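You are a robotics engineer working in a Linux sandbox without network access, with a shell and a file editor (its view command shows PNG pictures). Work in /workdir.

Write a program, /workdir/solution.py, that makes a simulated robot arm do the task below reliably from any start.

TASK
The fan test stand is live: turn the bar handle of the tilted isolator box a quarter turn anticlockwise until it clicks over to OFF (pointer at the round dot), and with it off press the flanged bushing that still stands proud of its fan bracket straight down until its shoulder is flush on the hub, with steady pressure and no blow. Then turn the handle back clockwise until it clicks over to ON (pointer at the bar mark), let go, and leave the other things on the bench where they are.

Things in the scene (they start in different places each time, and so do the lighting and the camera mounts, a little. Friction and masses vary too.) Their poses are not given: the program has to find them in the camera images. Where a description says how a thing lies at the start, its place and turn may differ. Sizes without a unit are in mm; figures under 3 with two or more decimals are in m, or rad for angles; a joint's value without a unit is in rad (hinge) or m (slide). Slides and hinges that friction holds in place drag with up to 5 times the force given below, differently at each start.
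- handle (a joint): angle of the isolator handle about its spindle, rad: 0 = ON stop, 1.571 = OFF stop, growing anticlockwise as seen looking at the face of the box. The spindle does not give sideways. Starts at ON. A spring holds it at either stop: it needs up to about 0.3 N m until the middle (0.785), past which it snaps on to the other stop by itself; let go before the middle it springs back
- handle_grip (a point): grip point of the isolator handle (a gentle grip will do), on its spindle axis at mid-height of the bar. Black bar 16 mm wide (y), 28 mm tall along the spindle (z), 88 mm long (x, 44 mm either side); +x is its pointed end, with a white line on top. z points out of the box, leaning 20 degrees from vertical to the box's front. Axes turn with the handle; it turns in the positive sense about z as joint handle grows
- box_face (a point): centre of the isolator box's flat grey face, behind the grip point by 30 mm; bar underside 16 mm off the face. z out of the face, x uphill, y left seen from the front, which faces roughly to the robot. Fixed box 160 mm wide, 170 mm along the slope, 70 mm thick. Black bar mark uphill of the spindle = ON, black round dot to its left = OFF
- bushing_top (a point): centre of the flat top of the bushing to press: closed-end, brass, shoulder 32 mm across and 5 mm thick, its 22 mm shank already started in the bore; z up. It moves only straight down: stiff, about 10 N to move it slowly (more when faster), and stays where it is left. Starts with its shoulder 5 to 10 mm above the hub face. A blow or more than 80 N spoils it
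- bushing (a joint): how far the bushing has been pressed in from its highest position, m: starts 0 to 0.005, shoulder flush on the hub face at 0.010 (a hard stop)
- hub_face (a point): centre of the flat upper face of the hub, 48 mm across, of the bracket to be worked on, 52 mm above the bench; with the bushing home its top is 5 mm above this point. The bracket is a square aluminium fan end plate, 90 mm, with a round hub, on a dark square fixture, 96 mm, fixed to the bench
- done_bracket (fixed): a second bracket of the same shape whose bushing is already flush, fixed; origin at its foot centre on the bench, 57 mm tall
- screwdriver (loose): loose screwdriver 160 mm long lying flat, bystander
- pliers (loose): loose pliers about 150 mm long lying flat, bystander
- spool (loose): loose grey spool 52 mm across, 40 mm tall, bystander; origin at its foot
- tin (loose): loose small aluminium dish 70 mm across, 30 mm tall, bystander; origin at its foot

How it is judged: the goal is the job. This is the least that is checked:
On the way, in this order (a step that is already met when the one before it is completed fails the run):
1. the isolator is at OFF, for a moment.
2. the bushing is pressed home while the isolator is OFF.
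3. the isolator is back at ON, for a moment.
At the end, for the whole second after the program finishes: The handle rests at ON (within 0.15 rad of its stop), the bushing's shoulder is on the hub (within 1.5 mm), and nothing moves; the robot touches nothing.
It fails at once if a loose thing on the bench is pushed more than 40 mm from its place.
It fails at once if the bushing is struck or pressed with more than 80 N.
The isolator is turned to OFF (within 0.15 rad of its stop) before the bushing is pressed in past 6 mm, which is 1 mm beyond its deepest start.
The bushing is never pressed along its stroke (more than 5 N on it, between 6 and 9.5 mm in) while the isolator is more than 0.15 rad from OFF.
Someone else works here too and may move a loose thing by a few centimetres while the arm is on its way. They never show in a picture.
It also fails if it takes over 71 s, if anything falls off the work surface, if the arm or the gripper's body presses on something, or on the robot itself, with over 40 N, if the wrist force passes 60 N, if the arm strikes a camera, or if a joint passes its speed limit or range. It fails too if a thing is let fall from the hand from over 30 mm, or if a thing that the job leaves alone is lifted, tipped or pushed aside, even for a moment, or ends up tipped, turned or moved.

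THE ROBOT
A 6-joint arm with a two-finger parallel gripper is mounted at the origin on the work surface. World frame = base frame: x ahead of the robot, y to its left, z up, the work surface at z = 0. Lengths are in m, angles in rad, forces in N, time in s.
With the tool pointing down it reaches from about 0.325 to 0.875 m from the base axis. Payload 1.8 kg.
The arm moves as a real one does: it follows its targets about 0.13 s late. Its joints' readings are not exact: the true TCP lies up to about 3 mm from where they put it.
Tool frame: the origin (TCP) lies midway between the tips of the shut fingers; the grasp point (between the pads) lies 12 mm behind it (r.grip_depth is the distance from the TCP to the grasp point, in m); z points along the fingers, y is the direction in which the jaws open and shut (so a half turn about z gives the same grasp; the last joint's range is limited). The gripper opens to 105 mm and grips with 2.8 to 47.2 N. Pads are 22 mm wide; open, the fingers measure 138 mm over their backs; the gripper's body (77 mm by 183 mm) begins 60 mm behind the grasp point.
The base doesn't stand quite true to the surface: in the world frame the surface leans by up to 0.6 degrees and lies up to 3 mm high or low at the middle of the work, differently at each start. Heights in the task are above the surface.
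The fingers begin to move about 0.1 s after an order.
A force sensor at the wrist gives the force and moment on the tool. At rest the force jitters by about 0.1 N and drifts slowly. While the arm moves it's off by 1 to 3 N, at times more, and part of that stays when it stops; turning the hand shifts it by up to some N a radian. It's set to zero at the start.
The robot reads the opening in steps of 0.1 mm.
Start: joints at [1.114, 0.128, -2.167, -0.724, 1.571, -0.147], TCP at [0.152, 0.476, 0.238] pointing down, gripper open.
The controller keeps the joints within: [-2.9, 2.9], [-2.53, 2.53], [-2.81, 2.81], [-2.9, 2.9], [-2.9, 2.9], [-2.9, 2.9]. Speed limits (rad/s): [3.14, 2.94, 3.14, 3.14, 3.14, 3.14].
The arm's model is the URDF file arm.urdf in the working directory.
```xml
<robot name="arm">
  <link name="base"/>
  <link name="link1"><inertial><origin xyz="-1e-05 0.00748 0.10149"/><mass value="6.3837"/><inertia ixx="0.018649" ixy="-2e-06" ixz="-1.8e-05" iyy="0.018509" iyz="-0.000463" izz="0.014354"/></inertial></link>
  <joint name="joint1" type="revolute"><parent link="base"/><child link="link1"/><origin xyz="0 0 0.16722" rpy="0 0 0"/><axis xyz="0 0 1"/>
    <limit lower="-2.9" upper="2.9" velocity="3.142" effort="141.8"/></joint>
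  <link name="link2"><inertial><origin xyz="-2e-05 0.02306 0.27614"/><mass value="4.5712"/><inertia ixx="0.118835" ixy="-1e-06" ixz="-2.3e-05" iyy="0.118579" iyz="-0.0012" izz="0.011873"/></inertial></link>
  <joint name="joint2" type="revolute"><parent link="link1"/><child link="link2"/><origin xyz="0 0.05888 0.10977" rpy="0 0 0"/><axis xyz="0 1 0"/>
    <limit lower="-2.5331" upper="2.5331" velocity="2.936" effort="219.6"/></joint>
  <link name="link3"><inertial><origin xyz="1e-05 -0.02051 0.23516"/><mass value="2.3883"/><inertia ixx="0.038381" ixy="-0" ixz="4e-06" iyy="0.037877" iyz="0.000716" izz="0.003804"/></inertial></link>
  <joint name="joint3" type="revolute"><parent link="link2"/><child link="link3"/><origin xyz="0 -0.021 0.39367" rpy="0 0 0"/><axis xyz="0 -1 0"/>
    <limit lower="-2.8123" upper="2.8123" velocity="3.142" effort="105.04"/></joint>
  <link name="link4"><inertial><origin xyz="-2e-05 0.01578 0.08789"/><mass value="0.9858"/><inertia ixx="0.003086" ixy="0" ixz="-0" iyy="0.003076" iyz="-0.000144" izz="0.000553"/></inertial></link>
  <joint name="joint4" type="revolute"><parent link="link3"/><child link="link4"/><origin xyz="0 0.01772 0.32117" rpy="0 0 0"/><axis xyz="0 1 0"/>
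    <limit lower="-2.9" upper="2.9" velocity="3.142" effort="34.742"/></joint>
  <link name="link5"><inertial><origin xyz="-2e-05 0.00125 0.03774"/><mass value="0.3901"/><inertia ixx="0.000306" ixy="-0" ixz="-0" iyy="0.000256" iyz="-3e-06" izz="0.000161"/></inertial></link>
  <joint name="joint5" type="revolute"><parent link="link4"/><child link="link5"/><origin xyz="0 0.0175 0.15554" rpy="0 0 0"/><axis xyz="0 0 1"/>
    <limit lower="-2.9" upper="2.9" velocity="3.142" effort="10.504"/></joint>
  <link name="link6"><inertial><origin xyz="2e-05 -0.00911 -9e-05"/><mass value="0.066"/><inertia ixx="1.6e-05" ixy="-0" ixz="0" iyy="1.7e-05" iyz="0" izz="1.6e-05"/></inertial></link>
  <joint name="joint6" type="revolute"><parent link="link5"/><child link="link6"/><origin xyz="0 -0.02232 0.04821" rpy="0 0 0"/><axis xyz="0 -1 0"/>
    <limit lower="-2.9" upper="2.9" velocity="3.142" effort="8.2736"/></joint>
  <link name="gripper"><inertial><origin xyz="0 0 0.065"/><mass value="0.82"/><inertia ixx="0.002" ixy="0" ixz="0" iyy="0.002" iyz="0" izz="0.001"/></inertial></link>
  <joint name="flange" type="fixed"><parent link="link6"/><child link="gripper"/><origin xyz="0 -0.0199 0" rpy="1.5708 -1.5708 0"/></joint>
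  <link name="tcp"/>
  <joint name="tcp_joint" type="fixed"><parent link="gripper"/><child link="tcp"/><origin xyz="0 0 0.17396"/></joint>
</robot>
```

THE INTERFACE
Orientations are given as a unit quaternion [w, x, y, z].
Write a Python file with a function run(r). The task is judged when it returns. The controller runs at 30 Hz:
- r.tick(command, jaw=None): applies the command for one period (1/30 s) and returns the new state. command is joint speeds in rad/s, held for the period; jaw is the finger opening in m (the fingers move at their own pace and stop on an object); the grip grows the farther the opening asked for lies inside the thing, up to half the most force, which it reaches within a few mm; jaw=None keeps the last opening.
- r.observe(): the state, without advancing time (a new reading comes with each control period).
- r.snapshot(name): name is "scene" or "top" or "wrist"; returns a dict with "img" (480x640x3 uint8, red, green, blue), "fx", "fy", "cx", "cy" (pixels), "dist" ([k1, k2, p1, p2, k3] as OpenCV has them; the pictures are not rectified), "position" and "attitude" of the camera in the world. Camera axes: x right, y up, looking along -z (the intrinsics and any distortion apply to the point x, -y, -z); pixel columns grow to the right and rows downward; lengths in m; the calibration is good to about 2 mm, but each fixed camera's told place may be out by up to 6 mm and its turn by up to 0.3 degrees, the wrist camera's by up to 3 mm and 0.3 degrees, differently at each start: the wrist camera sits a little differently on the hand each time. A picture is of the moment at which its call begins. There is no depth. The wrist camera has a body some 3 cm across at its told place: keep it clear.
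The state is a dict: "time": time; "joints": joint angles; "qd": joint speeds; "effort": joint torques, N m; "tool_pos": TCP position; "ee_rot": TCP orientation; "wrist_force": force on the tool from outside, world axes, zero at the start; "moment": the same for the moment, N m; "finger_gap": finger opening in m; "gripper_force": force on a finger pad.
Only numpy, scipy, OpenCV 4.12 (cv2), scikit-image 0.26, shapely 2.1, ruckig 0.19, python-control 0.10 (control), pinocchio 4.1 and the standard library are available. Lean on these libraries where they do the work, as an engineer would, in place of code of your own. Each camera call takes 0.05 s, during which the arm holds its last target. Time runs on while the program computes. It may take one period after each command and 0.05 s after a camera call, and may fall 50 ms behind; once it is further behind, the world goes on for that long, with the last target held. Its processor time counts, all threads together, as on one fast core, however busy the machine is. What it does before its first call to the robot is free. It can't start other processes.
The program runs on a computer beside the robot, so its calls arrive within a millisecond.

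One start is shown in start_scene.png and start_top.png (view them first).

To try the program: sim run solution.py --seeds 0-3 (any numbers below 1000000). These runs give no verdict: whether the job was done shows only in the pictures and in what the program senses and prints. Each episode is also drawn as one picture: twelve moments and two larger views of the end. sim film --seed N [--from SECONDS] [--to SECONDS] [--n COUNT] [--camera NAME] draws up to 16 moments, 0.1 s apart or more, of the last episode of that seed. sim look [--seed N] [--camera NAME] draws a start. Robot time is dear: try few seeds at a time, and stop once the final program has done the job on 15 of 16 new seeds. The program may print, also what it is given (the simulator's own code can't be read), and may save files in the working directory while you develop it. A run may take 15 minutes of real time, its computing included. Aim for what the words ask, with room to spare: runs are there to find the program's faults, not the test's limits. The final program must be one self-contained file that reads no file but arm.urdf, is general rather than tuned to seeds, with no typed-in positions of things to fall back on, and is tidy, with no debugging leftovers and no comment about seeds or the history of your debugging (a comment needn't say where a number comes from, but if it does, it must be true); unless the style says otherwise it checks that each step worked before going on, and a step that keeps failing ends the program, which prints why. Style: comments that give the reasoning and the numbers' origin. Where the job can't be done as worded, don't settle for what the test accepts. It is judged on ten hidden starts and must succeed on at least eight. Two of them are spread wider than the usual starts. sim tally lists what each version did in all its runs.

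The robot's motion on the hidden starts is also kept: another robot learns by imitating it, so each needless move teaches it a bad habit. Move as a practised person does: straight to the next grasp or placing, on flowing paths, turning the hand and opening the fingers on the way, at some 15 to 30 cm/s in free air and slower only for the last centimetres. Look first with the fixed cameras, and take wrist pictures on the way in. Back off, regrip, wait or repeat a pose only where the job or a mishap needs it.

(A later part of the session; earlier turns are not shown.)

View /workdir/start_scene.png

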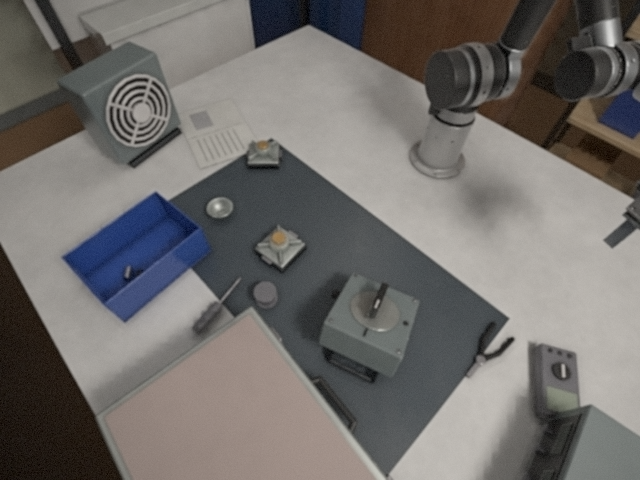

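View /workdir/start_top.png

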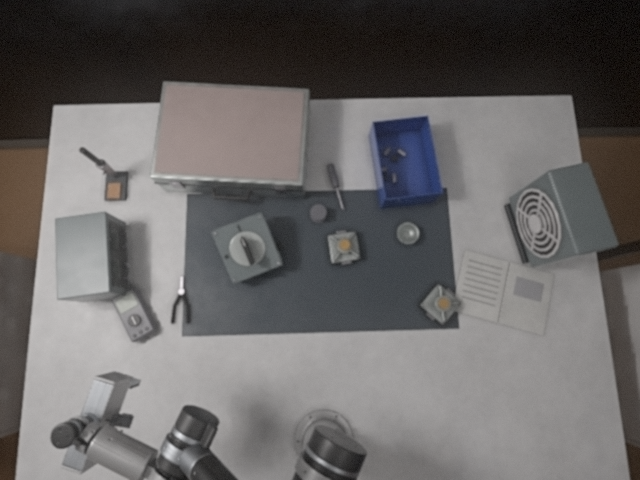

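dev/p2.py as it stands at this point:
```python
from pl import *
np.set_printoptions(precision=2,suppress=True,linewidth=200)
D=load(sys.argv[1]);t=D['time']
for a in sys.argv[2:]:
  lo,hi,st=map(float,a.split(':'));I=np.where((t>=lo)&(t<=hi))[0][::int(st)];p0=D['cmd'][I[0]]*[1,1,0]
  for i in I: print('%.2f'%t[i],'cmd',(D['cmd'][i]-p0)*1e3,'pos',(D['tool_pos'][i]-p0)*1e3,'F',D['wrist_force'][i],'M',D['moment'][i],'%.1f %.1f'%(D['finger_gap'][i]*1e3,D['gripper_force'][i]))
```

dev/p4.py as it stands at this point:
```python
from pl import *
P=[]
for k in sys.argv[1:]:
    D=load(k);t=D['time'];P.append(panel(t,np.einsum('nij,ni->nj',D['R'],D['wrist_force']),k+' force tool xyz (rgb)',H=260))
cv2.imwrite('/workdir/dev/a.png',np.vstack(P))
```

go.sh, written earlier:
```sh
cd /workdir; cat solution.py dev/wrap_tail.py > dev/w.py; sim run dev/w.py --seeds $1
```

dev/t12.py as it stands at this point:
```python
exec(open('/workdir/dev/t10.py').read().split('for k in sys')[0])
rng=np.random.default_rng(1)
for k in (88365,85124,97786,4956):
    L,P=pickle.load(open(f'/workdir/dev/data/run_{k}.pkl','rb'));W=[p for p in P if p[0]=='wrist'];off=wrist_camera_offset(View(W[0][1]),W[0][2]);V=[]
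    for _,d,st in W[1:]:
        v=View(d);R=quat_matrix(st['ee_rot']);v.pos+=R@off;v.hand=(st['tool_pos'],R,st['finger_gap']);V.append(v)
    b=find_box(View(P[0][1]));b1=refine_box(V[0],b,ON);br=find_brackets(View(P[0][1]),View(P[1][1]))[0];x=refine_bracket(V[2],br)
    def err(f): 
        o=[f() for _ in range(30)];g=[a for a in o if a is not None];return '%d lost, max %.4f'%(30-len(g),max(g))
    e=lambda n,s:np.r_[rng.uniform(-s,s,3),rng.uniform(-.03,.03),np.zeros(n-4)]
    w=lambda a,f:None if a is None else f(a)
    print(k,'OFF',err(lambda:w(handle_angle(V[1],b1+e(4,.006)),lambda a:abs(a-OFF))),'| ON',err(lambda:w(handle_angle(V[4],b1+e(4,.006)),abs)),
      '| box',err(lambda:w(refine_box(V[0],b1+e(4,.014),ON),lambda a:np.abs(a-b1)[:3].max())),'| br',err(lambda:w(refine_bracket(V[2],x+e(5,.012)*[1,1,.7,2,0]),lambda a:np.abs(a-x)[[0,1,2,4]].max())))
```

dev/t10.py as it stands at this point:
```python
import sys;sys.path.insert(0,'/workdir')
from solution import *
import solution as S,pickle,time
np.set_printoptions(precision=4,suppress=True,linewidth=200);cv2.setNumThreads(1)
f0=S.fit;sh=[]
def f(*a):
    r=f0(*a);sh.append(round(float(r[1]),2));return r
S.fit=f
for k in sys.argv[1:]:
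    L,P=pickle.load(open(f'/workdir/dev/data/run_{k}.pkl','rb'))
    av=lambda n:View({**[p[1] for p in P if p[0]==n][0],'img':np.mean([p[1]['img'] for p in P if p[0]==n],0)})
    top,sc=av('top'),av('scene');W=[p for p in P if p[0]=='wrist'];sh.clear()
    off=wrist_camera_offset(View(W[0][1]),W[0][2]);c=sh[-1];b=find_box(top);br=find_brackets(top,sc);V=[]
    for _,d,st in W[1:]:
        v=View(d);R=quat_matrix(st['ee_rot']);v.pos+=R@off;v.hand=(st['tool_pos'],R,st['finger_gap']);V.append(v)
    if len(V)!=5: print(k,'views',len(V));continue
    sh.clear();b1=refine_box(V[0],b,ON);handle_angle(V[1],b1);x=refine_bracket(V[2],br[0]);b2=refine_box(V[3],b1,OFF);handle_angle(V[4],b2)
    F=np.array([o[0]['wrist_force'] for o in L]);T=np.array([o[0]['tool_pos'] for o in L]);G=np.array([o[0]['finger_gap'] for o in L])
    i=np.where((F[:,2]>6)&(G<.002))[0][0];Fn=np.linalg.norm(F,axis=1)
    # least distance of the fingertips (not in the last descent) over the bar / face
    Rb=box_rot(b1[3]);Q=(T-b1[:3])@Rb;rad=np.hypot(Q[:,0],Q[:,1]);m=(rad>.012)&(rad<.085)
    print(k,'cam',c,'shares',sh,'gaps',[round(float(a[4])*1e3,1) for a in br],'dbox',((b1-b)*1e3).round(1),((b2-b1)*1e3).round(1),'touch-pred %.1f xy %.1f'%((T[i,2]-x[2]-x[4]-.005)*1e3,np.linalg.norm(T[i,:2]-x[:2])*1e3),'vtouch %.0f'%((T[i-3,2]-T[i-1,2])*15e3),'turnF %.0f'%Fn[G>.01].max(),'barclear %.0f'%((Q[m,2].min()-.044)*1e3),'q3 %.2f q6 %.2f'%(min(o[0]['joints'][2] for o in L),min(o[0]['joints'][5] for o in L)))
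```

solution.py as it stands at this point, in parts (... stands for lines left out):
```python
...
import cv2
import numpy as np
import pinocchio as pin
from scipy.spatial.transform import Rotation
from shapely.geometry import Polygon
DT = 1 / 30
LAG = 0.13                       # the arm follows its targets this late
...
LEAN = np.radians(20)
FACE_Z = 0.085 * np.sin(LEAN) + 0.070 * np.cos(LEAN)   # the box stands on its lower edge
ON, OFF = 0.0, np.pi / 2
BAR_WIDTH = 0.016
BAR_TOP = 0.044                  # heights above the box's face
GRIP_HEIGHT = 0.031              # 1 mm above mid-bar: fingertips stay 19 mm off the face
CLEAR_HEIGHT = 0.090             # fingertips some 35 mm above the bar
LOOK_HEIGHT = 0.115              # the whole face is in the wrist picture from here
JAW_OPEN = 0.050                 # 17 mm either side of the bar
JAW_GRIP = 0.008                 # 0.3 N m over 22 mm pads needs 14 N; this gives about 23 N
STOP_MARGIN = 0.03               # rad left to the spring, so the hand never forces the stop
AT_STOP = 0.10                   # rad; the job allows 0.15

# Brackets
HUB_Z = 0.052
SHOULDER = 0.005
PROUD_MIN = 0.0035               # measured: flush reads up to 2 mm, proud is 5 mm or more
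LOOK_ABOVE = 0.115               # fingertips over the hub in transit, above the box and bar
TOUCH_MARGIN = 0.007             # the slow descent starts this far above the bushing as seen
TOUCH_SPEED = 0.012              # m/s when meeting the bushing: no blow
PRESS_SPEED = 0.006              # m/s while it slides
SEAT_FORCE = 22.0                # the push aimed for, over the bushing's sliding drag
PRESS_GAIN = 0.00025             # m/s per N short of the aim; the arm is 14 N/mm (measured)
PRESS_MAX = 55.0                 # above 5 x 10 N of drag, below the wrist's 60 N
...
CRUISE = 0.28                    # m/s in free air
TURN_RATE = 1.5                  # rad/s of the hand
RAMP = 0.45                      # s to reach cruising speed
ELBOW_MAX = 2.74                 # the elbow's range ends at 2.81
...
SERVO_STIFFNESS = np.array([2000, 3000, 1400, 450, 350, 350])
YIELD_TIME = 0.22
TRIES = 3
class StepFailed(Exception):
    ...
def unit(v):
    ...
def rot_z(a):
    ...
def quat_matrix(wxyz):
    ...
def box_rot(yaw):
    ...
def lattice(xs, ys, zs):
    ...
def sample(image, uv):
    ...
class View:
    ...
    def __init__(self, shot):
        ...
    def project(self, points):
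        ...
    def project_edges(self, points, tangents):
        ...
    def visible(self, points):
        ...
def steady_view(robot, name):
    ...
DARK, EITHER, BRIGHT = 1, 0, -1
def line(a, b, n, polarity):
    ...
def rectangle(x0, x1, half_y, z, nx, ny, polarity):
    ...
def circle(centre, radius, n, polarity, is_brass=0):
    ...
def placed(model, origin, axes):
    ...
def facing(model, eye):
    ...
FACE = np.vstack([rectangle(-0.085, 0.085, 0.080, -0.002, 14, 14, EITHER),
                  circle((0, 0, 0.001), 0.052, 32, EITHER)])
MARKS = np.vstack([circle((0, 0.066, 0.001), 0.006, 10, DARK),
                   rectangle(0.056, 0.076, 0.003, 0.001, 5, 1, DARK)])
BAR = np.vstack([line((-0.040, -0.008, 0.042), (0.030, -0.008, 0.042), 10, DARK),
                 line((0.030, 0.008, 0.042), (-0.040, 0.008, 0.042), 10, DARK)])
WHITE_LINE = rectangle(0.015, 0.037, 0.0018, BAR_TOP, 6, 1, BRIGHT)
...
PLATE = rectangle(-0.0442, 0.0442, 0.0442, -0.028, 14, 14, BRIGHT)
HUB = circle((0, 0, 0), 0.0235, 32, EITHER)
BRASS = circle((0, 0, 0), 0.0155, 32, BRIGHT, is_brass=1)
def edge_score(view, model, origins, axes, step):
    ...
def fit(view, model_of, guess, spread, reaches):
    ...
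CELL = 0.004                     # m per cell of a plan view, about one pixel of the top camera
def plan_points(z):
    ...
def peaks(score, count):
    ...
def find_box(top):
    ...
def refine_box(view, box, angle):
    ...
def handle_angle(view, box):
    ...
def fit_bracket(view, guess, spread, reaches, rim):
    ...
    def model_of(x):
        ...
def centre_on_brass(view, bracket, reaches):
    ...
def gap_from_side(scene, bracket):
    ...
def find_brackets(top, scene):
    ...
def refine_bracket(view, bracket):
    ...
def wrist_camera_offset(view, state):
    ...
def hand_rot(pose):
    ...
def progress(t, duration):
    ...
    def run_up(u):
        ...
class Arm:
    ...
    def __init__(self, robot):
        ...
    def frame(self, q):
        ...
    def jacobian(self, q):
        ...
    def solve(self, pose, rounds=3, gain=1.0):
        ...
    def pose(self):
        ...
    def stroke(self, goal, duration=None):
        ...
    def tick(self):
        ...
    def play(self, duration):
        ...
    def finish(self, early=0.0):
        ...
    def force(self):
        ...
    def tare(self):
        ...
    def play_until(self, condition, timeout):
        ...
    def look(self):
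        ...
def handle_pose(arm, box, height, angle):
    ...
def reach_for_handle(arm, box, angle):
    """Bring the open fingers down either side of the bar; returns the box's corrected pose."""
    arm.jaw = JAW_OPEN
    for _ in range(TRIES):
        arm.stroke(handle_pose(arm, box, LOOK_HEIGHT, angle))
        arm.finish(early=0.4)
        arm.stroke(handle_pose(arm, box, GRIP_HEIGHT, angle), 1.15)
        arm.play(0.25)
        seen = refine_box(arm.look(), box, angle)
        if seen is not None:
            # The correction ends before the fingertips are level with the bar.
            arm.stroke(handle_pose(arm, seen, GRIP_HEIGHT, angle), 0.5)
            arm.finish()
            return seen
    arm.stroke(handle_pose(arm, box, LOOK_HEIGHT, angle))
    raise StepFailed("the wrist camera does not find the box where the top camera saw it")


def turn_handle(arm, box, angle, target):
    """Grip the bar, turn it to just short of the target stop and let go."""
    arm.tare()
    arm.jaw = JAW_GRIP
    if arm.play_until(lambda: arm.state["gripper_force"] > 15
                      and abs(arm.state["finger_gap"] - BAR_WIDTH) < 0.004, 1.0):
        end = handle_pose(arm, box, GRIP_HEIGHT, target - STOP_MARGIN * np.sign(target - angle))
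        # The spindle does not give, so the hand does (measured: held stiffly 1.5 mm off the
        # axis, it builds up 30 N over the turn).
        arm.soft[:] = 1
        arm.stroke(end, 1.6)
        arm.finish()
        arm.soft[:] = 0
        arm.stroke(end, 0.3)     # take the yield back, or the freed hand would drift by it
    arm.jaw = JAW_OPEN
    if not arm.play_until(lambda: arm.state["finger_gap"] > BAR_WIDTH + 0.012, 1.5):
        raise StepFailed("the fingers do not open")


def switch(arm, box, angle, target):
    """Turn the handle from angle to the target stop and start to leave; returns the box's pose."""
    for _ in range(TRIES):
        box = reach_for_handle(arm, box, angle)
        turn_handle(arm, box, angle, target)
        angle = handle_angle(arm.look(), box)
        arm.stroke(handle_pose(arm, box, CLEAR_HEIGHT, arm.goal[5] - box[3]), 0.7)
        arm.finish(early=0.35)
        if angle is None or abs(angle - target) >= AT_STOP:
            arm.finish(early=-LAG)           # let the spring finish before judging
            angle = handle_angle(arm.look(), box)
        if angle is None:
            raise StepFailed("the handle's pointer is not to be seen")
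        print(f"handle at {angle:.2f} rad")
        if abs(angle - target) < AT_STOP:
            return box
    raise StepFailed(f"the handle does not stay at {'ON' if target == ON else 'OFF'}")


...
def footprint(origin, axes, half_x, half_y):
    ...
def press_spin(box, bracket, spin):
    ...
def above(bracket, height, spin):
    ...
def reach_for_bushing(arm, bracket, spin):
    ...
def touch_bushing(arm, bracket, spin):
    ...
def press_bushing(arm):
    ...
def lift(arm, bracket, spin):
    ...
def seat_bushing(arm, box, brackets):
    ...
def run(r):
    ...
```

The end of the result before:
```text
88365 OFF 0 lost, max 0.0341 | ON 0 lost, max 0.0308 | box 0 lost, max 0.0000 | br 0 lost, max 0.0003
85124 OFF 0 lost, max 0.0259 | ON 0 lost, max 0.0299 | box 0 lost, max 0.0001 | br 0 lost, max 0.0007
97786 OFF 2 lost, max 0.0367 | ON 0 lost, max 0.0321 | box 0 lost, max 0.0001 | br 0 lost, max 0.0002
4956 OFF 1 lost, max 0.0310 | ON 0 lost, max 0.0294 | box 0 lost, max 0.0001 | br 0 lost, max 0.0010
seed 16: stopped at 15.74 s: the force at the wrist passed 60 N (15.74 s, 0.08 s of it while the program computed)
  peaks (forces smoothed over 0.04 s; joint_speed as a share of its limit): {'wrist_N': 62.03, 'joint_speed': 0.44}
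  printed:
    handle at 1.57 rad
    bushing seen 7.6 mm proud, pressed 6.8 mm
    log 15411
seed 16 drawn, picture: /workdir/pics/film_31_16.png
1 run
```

```bash
cd /workdir/dev; python pl.py 15411; python p2.py 15411 14.4:15.8:2
```

View /workdir/dev/a.png

```text
14.42 cmd [  0.     0.   180.42] pos [ -5.28 -14.67 185.59] F [-0.27  1.19  0.54] M [ 0.13  0.18 -0.  ] 50.0 0.0
14.53 cmd [  2.06   1.05 174.9 ] pos [ -3.24  -2.18 180.27] F [-0.61  1.01  0.28] M [0.15 0.21 0.01] 50.0 0.0
14.60 cmd [  4.87  -0.19 168.3 ] pos [ -1.9   -0.3  176.44] F [-0.89 -0.22 -0.31] M [ 0.1   0.23 -0.02] 50.0 0.0
14.67 cmd [  8.5   -2.18 161.39] pos [  1.17   0.42 173.18] F [-0.78 -0.06  1.05] M [ 0.07  0.2  -0.02] 50.0 0.0
14.73 cmd [ 12.53  -4.39 154.6 ] pos [  4.23   1.24 167.72] F [-0.26 -0.51  0.37] M [ 0.07  0.2  -0.02] 50.0 0.0
14.80 cmd [ 16.43  -6.52 147.75] pos [  7.03   1.28 160.42] F [-0.08 -0.09 -0.52] M [ 0.12  0.21 -0.02] 50.0 0.0
14.87 cmd [ 19.76  -8.34 140.64] pos [ 10.49  -0.29 152.98] F [-0.39  0.07  1.04] M [0.09 0.19 0.  ] 50.0 0.0
14.93 cmd [ 22.45  -9.81 133.27] pos [ 14.13  -2.42 145.8 ] F [ 0.04 -0.8   0.75] M [ 0.08  0.21 -0.02] 50.0 0.0
15.00 cmd [ 24.73 -11.06 126.19] pos [ 17.38  -4.15 138.61] F [ 0.14  0.06 -0.17] M [ 0.09  0.18 -0.01] 50.0 0.0
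15.07 cmd [ 26.64 -12.1  120.2 ] pos [ 20.05  -5.65 131.31] F [-0.63 -0.29  1.21] M [ 0.08  0.17 -0.01] 50.0 0.0
15.13 cmd [ 28.05 -12.87 115.8 ] pos [ 22.16  -6.94 124.17] F [-0.92 -0.16  0.46] M [ 0.11  0.2  -0.02] 50.0 0.0
15.20 cmd [ 28.91 -13.33 113.11] pos [ 24.01  -8.07 118.05] F [-0.7  -0.02  0.5 ] M [ 0.12  0.2  -0.02] 50.0 0.0
15.27 cmd [ 29.29 -13.54 111.9 ] pos [ 25.86  -9.53 113.89] F [-0.2   0.27  0.02] M [ 0.1   0.21 -0.02] 50.0 0.0
15.33 cmd [ 29.37 -13.59 111.65] pos [ 27.34 -10.91 111.75] F [-0.24 -0.29  0.15] M [ 0.09  0.19 -0.02] 50.0 0.0
15.40 cmd [ 29.37 -13.59 111.64] pos [ 28.42 -11.9  111.38] F [-0.83 -0.37  0.07] M [ 0.09  0.21 -0.03] 50.0 0.0
15.47 cmd [ 29.37 -13.59 111.64] pos [ 29.21 -12.51 111.98] F [-0.33 -0.64  0.25] M [ 0.09  0.22 -0.04] 50.0 0.0
15.53 cmd [ 29.37 -13.59 111.64] pos [ 29.57 -12.89 112.19] F [-0.45 -0.56  0.63] M [ 0.1   0.19 -0.03] 43.6 0.0
15.60 cmd [ 29.37 -13.59 111.64] pos [ 29.72 -13.13 112.27] F [-0.49 -0.22  0.16] M [ 0.09  0.2  -0.04] 32.4 0.0
15.67 cmd [ 29.37 -13.59 111.64] pos [ 29.33 -12.88 111.89] F [-28.62   5.15   7.7 ] M [ 0.92  5.32 -0.5 ] 20.0 13.0
15.73 cmd [ 28.01 -13.15 110.63] pos [ 28.09 -11.94 111.02] F [-68.03   6.28  28.02] M [ 0.39 10.79 -1.51] 16.1 24.0
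```

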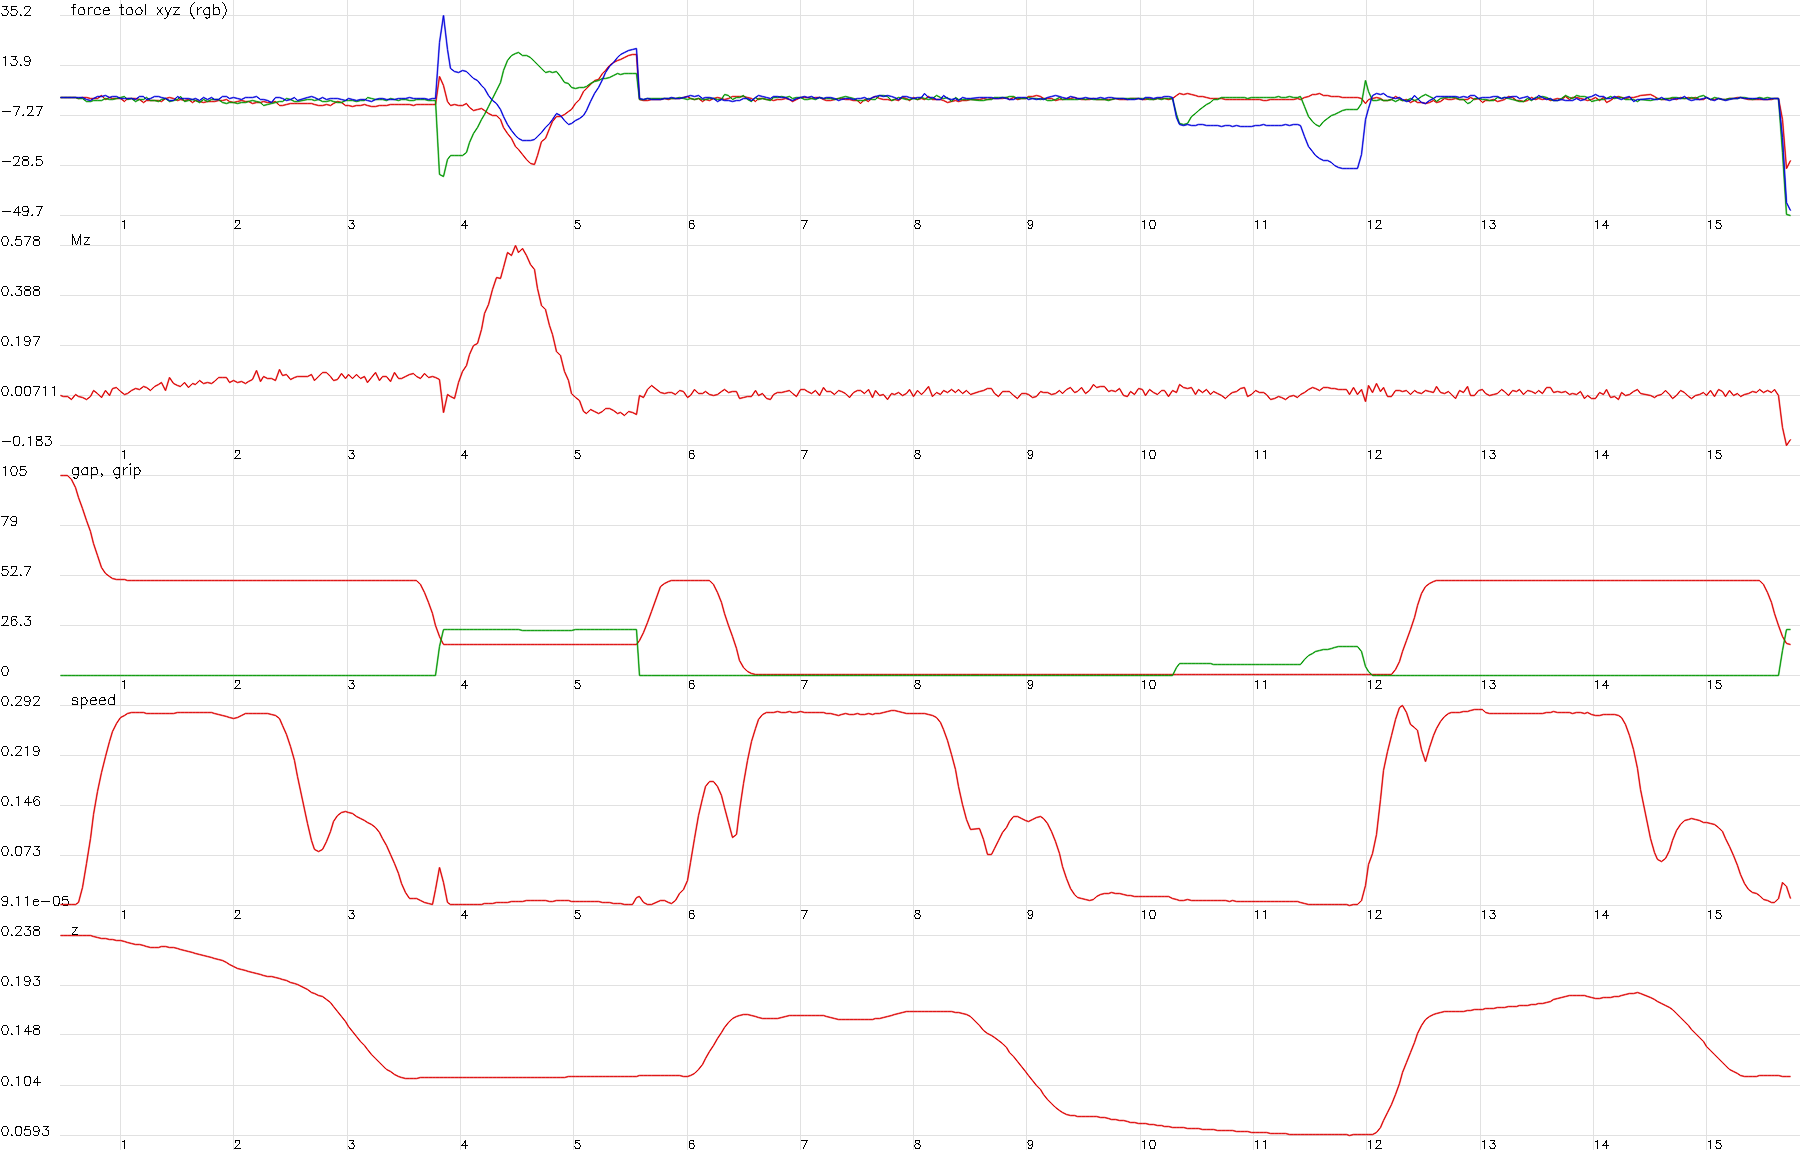

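```bash
cd /workdir; cat > dev/ed.py <<'E'
s=open('solution.py').read()
def rep(a,b):
    global s
    assert s.count(a)==1,a
    s=s.replace(a,b)
a=s.index("def turn_handle(");b=s.index("def switch(")
s=s[:a]+'''def grip_bar(arm):
    """Close on the bar; returns whether it is held.

    Snapping shut 3 mm off centre loads the wrist with 60 N (measured), so the last millimetres
    are closed slowly, and slower still while one pad pushes and the hand gives way to it.
    """
    for _ in range(round(3 / DT)):
        if arm.state["gripper_force"] > 10 and abs(arm.state["finger_gap"] - BAR_WIDTH) < 0.002:
            arm.jaw = JAW_GRIP
            return True
        ease = np.clip(1 - np.linalg.norm(arm.force()) / 15, 0.1, 1)
        arm.jaw = max(arm.jaw - ease * JAW_SPEED * DT, JAW_GRIP)
        arm.tick()
    return False


def turn_handle(arm, box, angle, target):
    """End the descent, grip the bar, turn it to just short of the target stop and let go."""
    arm.finish(early=0.15)
    arm.jaw = JAW_NEAR           # the fingers need 0.25 s for this, the arm lags as much
    arm.finish(early=-LAG)
    start = arm.goal.copy()
    # The spindle does not give, so the hand does (measured: held stiffly 1.5 mm off the axis,
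    # it builds up 30 N over the turn).
    arm.tare()
    arm.soft[:] = 1
    end = start
    if grip_bar(arm):
        end = handle_pose(arm, box, GRIP_HEIGHT, target - STOP_MARGIN * np.sign(target - angle))
        arm.stroke(arm.goal + end - start, 1.6)
        arm.finish()
    arm.soft[:] = 0
    arm.jaw = JAW_OPEN
    arm.stroke(end, 0.3)         # take the yield back, or the freed hand would drift by it
    if not arm.play_until(lambda: arm.state["finger_gap"] > BAR_WIDTH + 0.012, 1.5):
        raise StepFailed("the fingers do not open")


'''+s[b:]
rep('''GRIP_HEIGHT, angle), 0.5)
            arm.finish()
''','''GRIP_HEIGHT, angle), 0.5)
''')
rep('''"""Bring the open fingers down either side''','''"""Send the open fingers down either side''')
rep('''JAW_GRIP = 0.008 ''','''JAW_NEAR = 0.027                 # 5.5 mm either side; from here the fingers close at JAW_SPEED
JAW_SPEED = 0.035
JAW_GRIP = 0.008 ''')
rep("# the fingers need 0.25 s for this, the arm lags as much","# the fingers get there as the lagging arm does")
open('solution.py','w').write(s)
E
python dev/ed.py; cat solution.py dev/fault.py dev/wrap_tail.py > dev/wf.py; sim run dev/wf.py --seeds 16; python dev/pl.py 15411
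```

View /workdir/dev/a.png

```text
seed 16: ran (20.72 s, 0.08 s of it while the program computed)
  peaks (forces smoothed over 0.04 s; joint_speed as a share of its limit): {'wrist_N': 57.8, 'joint_speed': 0.43}
  printed:
    handle at 1.57 rad
    bushing seen 7.8 mm proud, pressed 6.6 mm
    handle at -0.00 rad
    Done: bushing home, isolator back ON.
    log 15411
seed 16 drawn, picture: /workdir/pics/film_32_16.png
1 run
```

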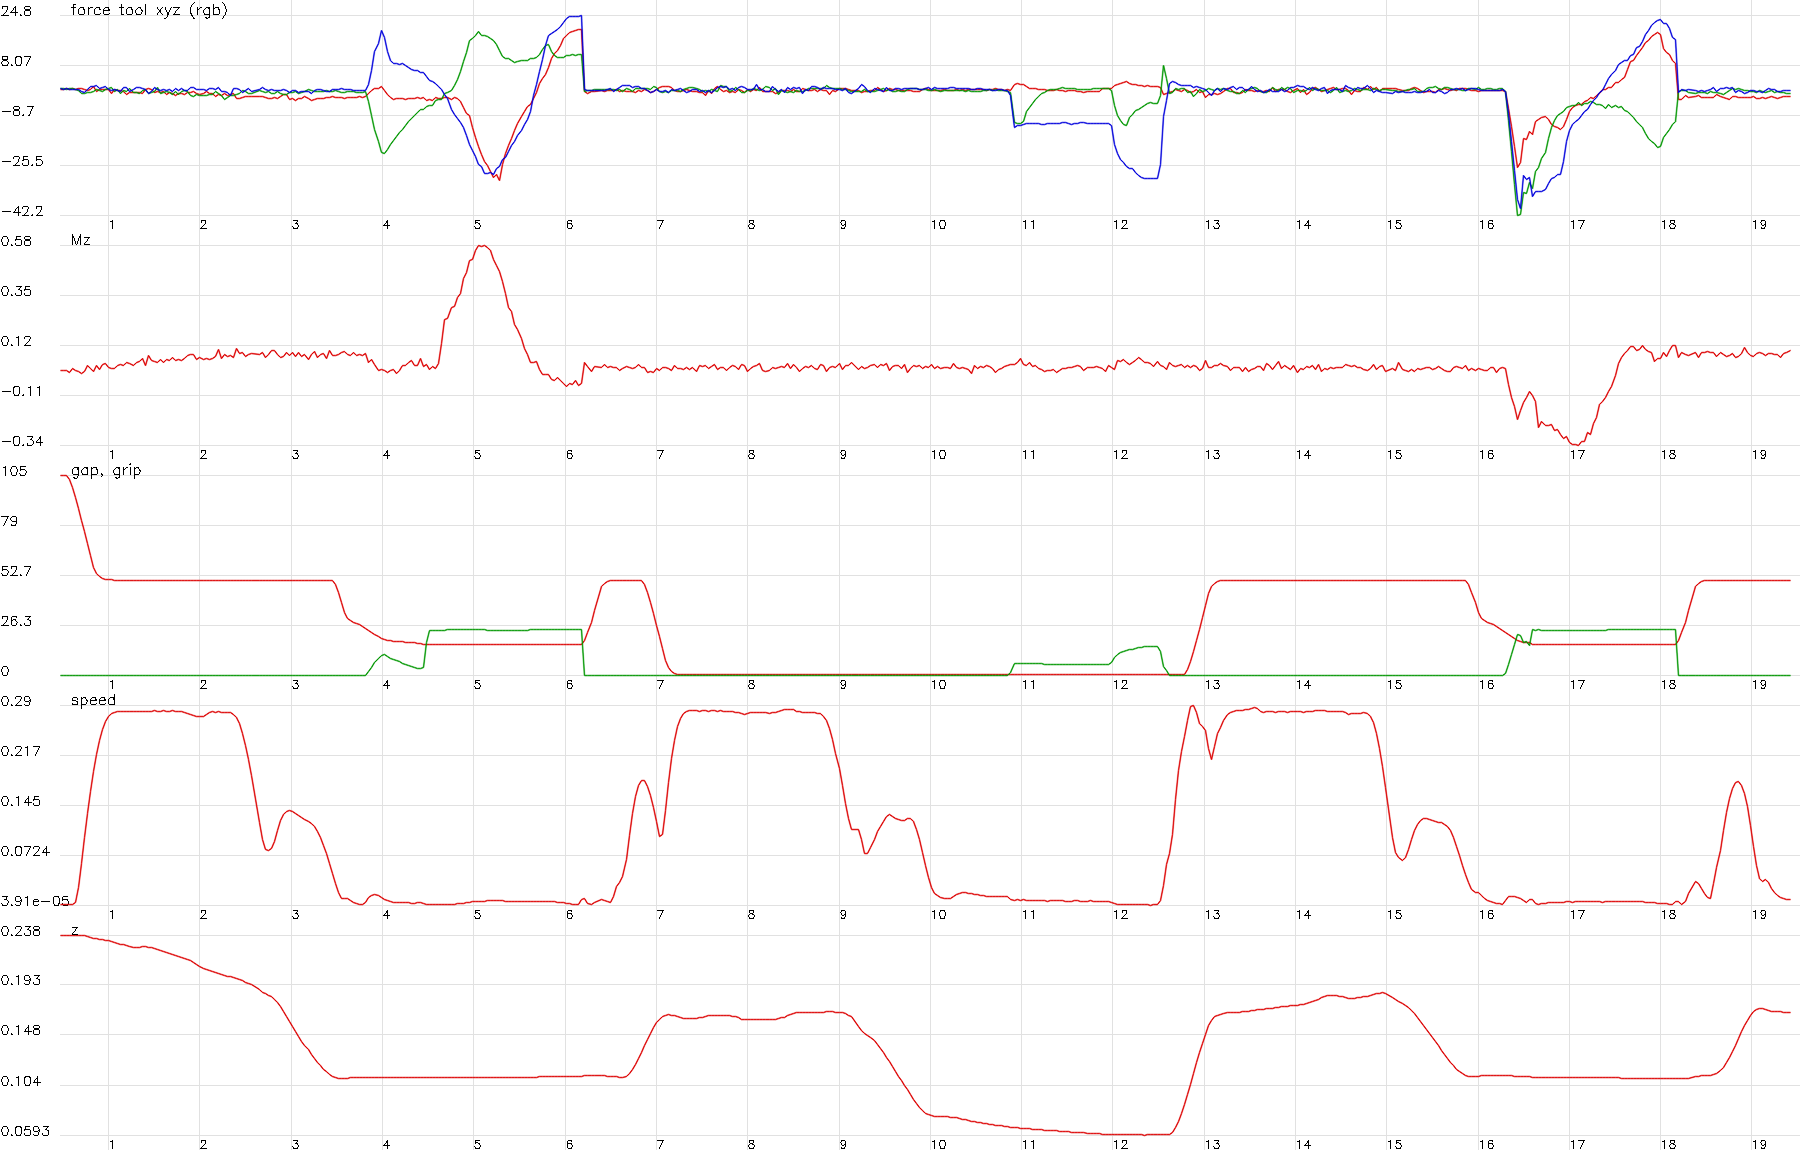

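```bash
cd /workdir; python - <<'E'
s=open('solution.py').read()
a=s.index("JAW_NEAR = 0.027");b=s.index("JAW_GRIP = 0.008")
s=s[:a]+'''JAW_NEAR = 0.024                 # 4 mm either side; from here the fingers close slowly
JAW_SPEED = 0.018                # m/s: each pad runs on about 1 mm in the fingers' 0.1 s delay
'''+s[b:]
open('solution.py','w').write(s)
E
sh dev/go.sh 100-103 | tee dev/o1.txt; K=$(awk '/ log /{print $2}' dev/o1.txt); python dev/t10.py $K; python dev/p4.py $K
```

View /workdir/dev/a.png

```text
seed 100: ran (17.82 s, 0.09 s of it while the program computed)
  peaks (forces smoothed over 0.04 s; joint_speed as a share of its limit): {'wrist_N': 33.47, 'joint_speed': 0.43}
  printed:
    handle at 1.58 rad
    bushing seen 9.4 mm proud, pressed 7.3 mm
    handle at -0.00 rad
    Done: bushing home, isolator back ON.
    log 27712
seed 101: ran (21.46 s, 0.06 s of it while the program computed)
  peaks (forces smoothed over 0.04 s; joint_speed as a share of its limit): {'wrist_N': 30.5, 'joint_speed': 0.43}
  printed:
    handle at 1.57 rad
    bushing seen 10.5 mm proud, pressed 10.1 mm
    handle at -0.00 rad
    Done: bushing home, isolator back ON.
    log 14781
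seed 102: ran (21.15 s, 0.15 s of it while the program computed)
  peaks (forces smoothed over 0.04 s; joint_speed as a share of its limit): {'wrist_N': 31.95, 'joint_speed': 0.43}
  printed:
    handle at 1.57 rad
    bushing seen 8.7 mm proud, pressed 7.6 mm
    handle at -0.00 rad
    Done: bushing home, isolator back ON.
    log 80159
seed 103: ran (19.45 s, 0.12 s of it while the program computed)
  peaks (forces smoothed over 0.04 s; joint_speed as a share of its limit): {'wrist_N': 31.23, 'joint_speed': 0.43}
  printed:
    handle at 1.57 rad
    bushing seen 6.2 mm proud, pressed 5.4 mm
    handle at -0.00 rad
    Done: bushing home, isolator back ON.
    log 33998
seed 100 drawn, picture: /workdir/pics/film_36_100.png
seed 101 drawn, picture: /workdir/pics/film_36_101.png
seed 102 drawn, picture: /workdir/pics/film_36_102.png
seed 103 drawn, picture: /workdir/pics/film_36_103.png
4 run
27712 cam 0.75 shares [0.68, 0.94, 0.97, 0.81, 0.59, 0.91] gaps [7.1, 3.1] dbox [  2.4   8.6  -5.  -11.6] [-1.6  5.   1.7  9. ] touch-pred -2.3 xy 0.9 vtouch 12 turnF 24 barclear 31 q3 -2.51 q6 -1.54
14781 cam 0.89 shares [0.74, 0.94, 0.88, 0.68, 0.8, 0.88] gaps [6.3, 0.7] dbox [-2.1  2.5 -6.2  3.4] [-0.5  0.4  0.  -2.2] touch-pred -2.5 xy 1.1 vtouch 9 turnF 20 barclear 37 q3 -2.44 q6 -2.43
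80159 cam 1.0 shares [0.84, 0.94, 1.0, 0.73, 0.81, 0.88] gaps [3.9, 1.0] dbox [-6.5 -3.5 -4.2 -2.8] [ 0.2  1.  -0.2 -0.6] touch-pred -3.0 xy 0.9 vtouch 12 turnF 19 barclear 25 q3 -2.39 q6 -1.91
33998 cam 0.97 shares [0.75, 0.82, 0.94, 0.79, 0.7, 0.97] gaps [5.7, 0.8] dbox [ -2.8  -9.9  -6.4 -12.7] [ 0.5  1.  -0.3 -1. ] touch-pred -2.9 xy 0.9 vtouch 12 turnF 16 barclear 35 q3 -2.36 q6 -2.16
```

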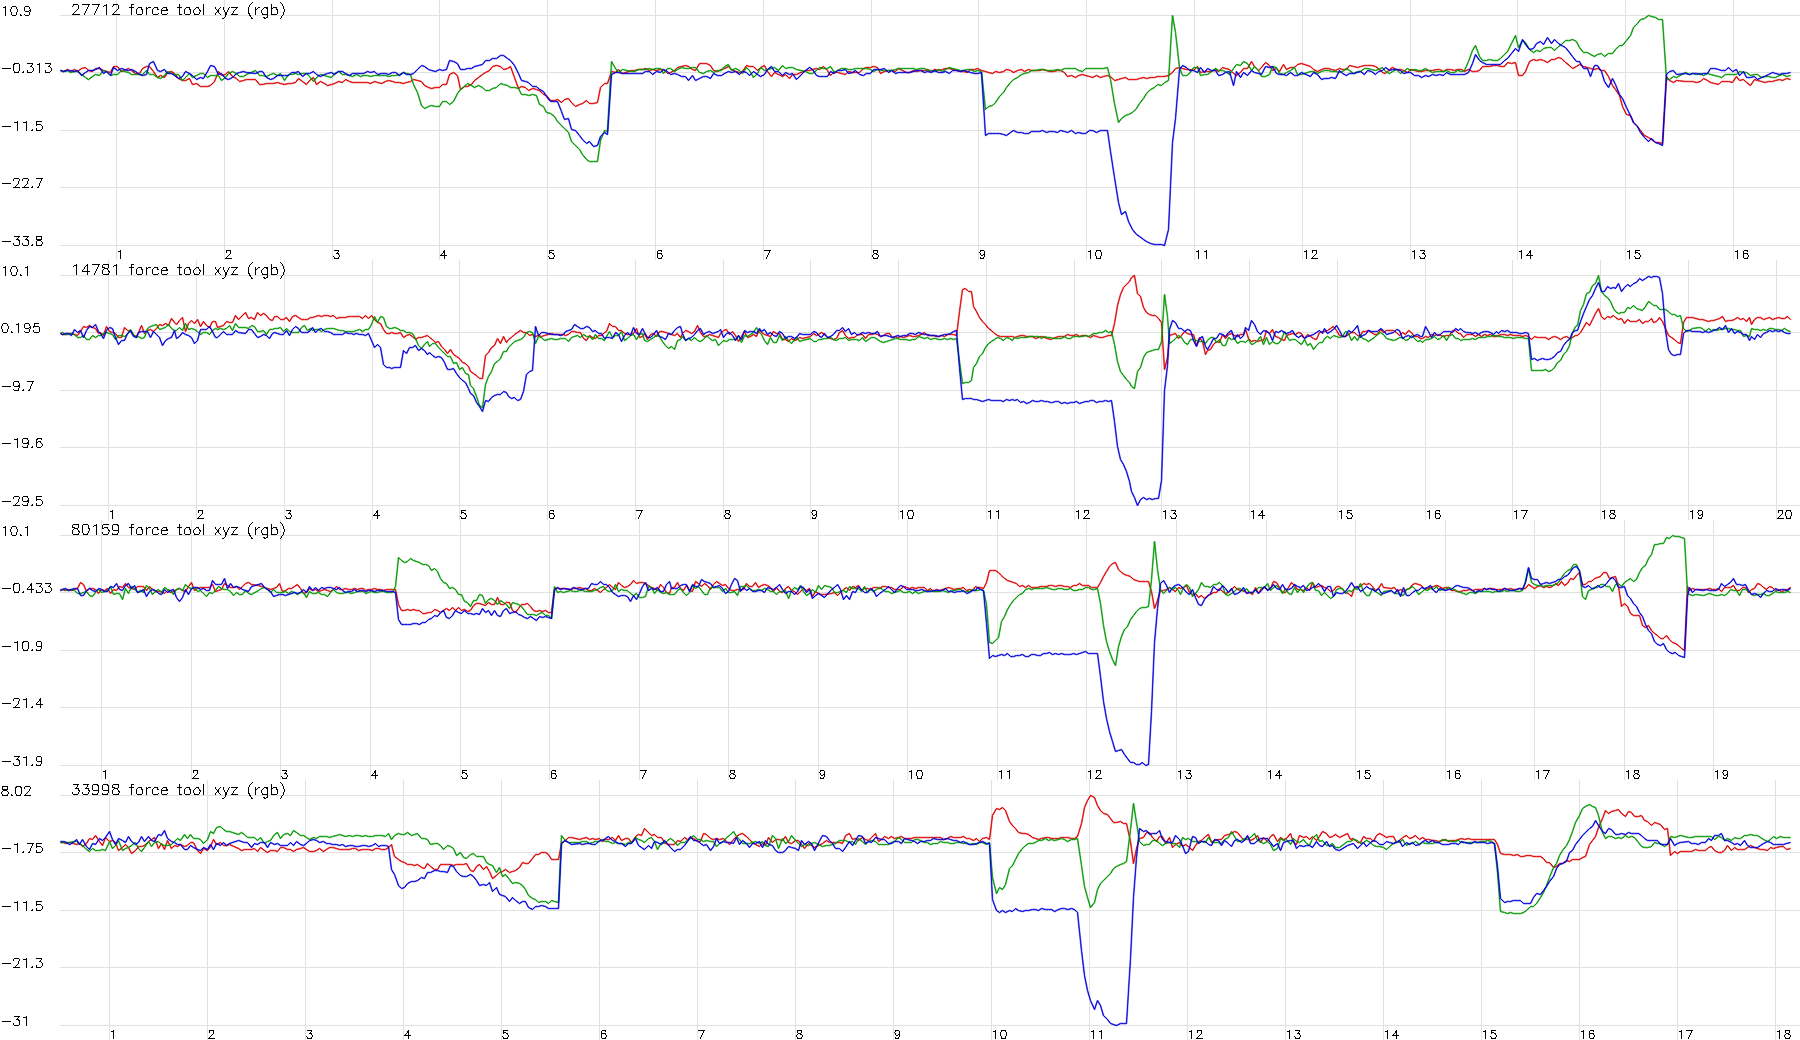

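```bash
cd /workdir; cat > dev/t13.py <<'E'
exec(open('/workdir/dev/t10.py').read().split('for k in sys')[0])
L,P=pickle.load(open(f'/workdir/dev/data/run_{sys.argv[1]}.pkl','rb'));W=[p for p in P if p[0]=='wrist'];ims=[]
def f(v,m,*a):
    x,s=f0(v,m,*a);im=cv2.resize(cur[:,:,::-1],None,fx=1.5,fy=1.5)
    for u in v.project(m(x)[:,:3]):cv2.circle(im,tuple(np.rint(u*1.5+.25).astype(int)),1,(0,0,255),-1)
    ims.append(im);print(x,s);return x,s
b=find_box(View(P[0][1]));S.fit=f
cur=W[0][1]['img'];off=wrist_camera_offset(View(W[0][1]),W[0][2])
for i,a in((1,ON),(4,OFF),(2,None)):
    _,d,st=W[i];cur=d['img'];v=View(d);R=quat_matrix(st['ee_rot']);v.pos+=R@off;v.hand=(st['tool_pos'],R,st['finger_gap'])
    if a is None: handle_angle(v,b)
    else: b=refine_box(v,b,a)
cv2.imwrite('dev/a.png',np.vstack([np.hstack(ims[:2]),np.hstack(ims[2:])]))
E
python dev/t13.py 27712
```

View /workdir/dev/a.png

```text
[-0.002  -0.0003  0.0002] 0.75
[ 0.4807  0.2052  0.0907 -0.1652] 0.6691176470588235
[ 0.4796  0.209   0.0908 -0.1649] 0.6764705882352942
[ 0.0022 -0.0049 -0.006   1.5736] 0.9375
```

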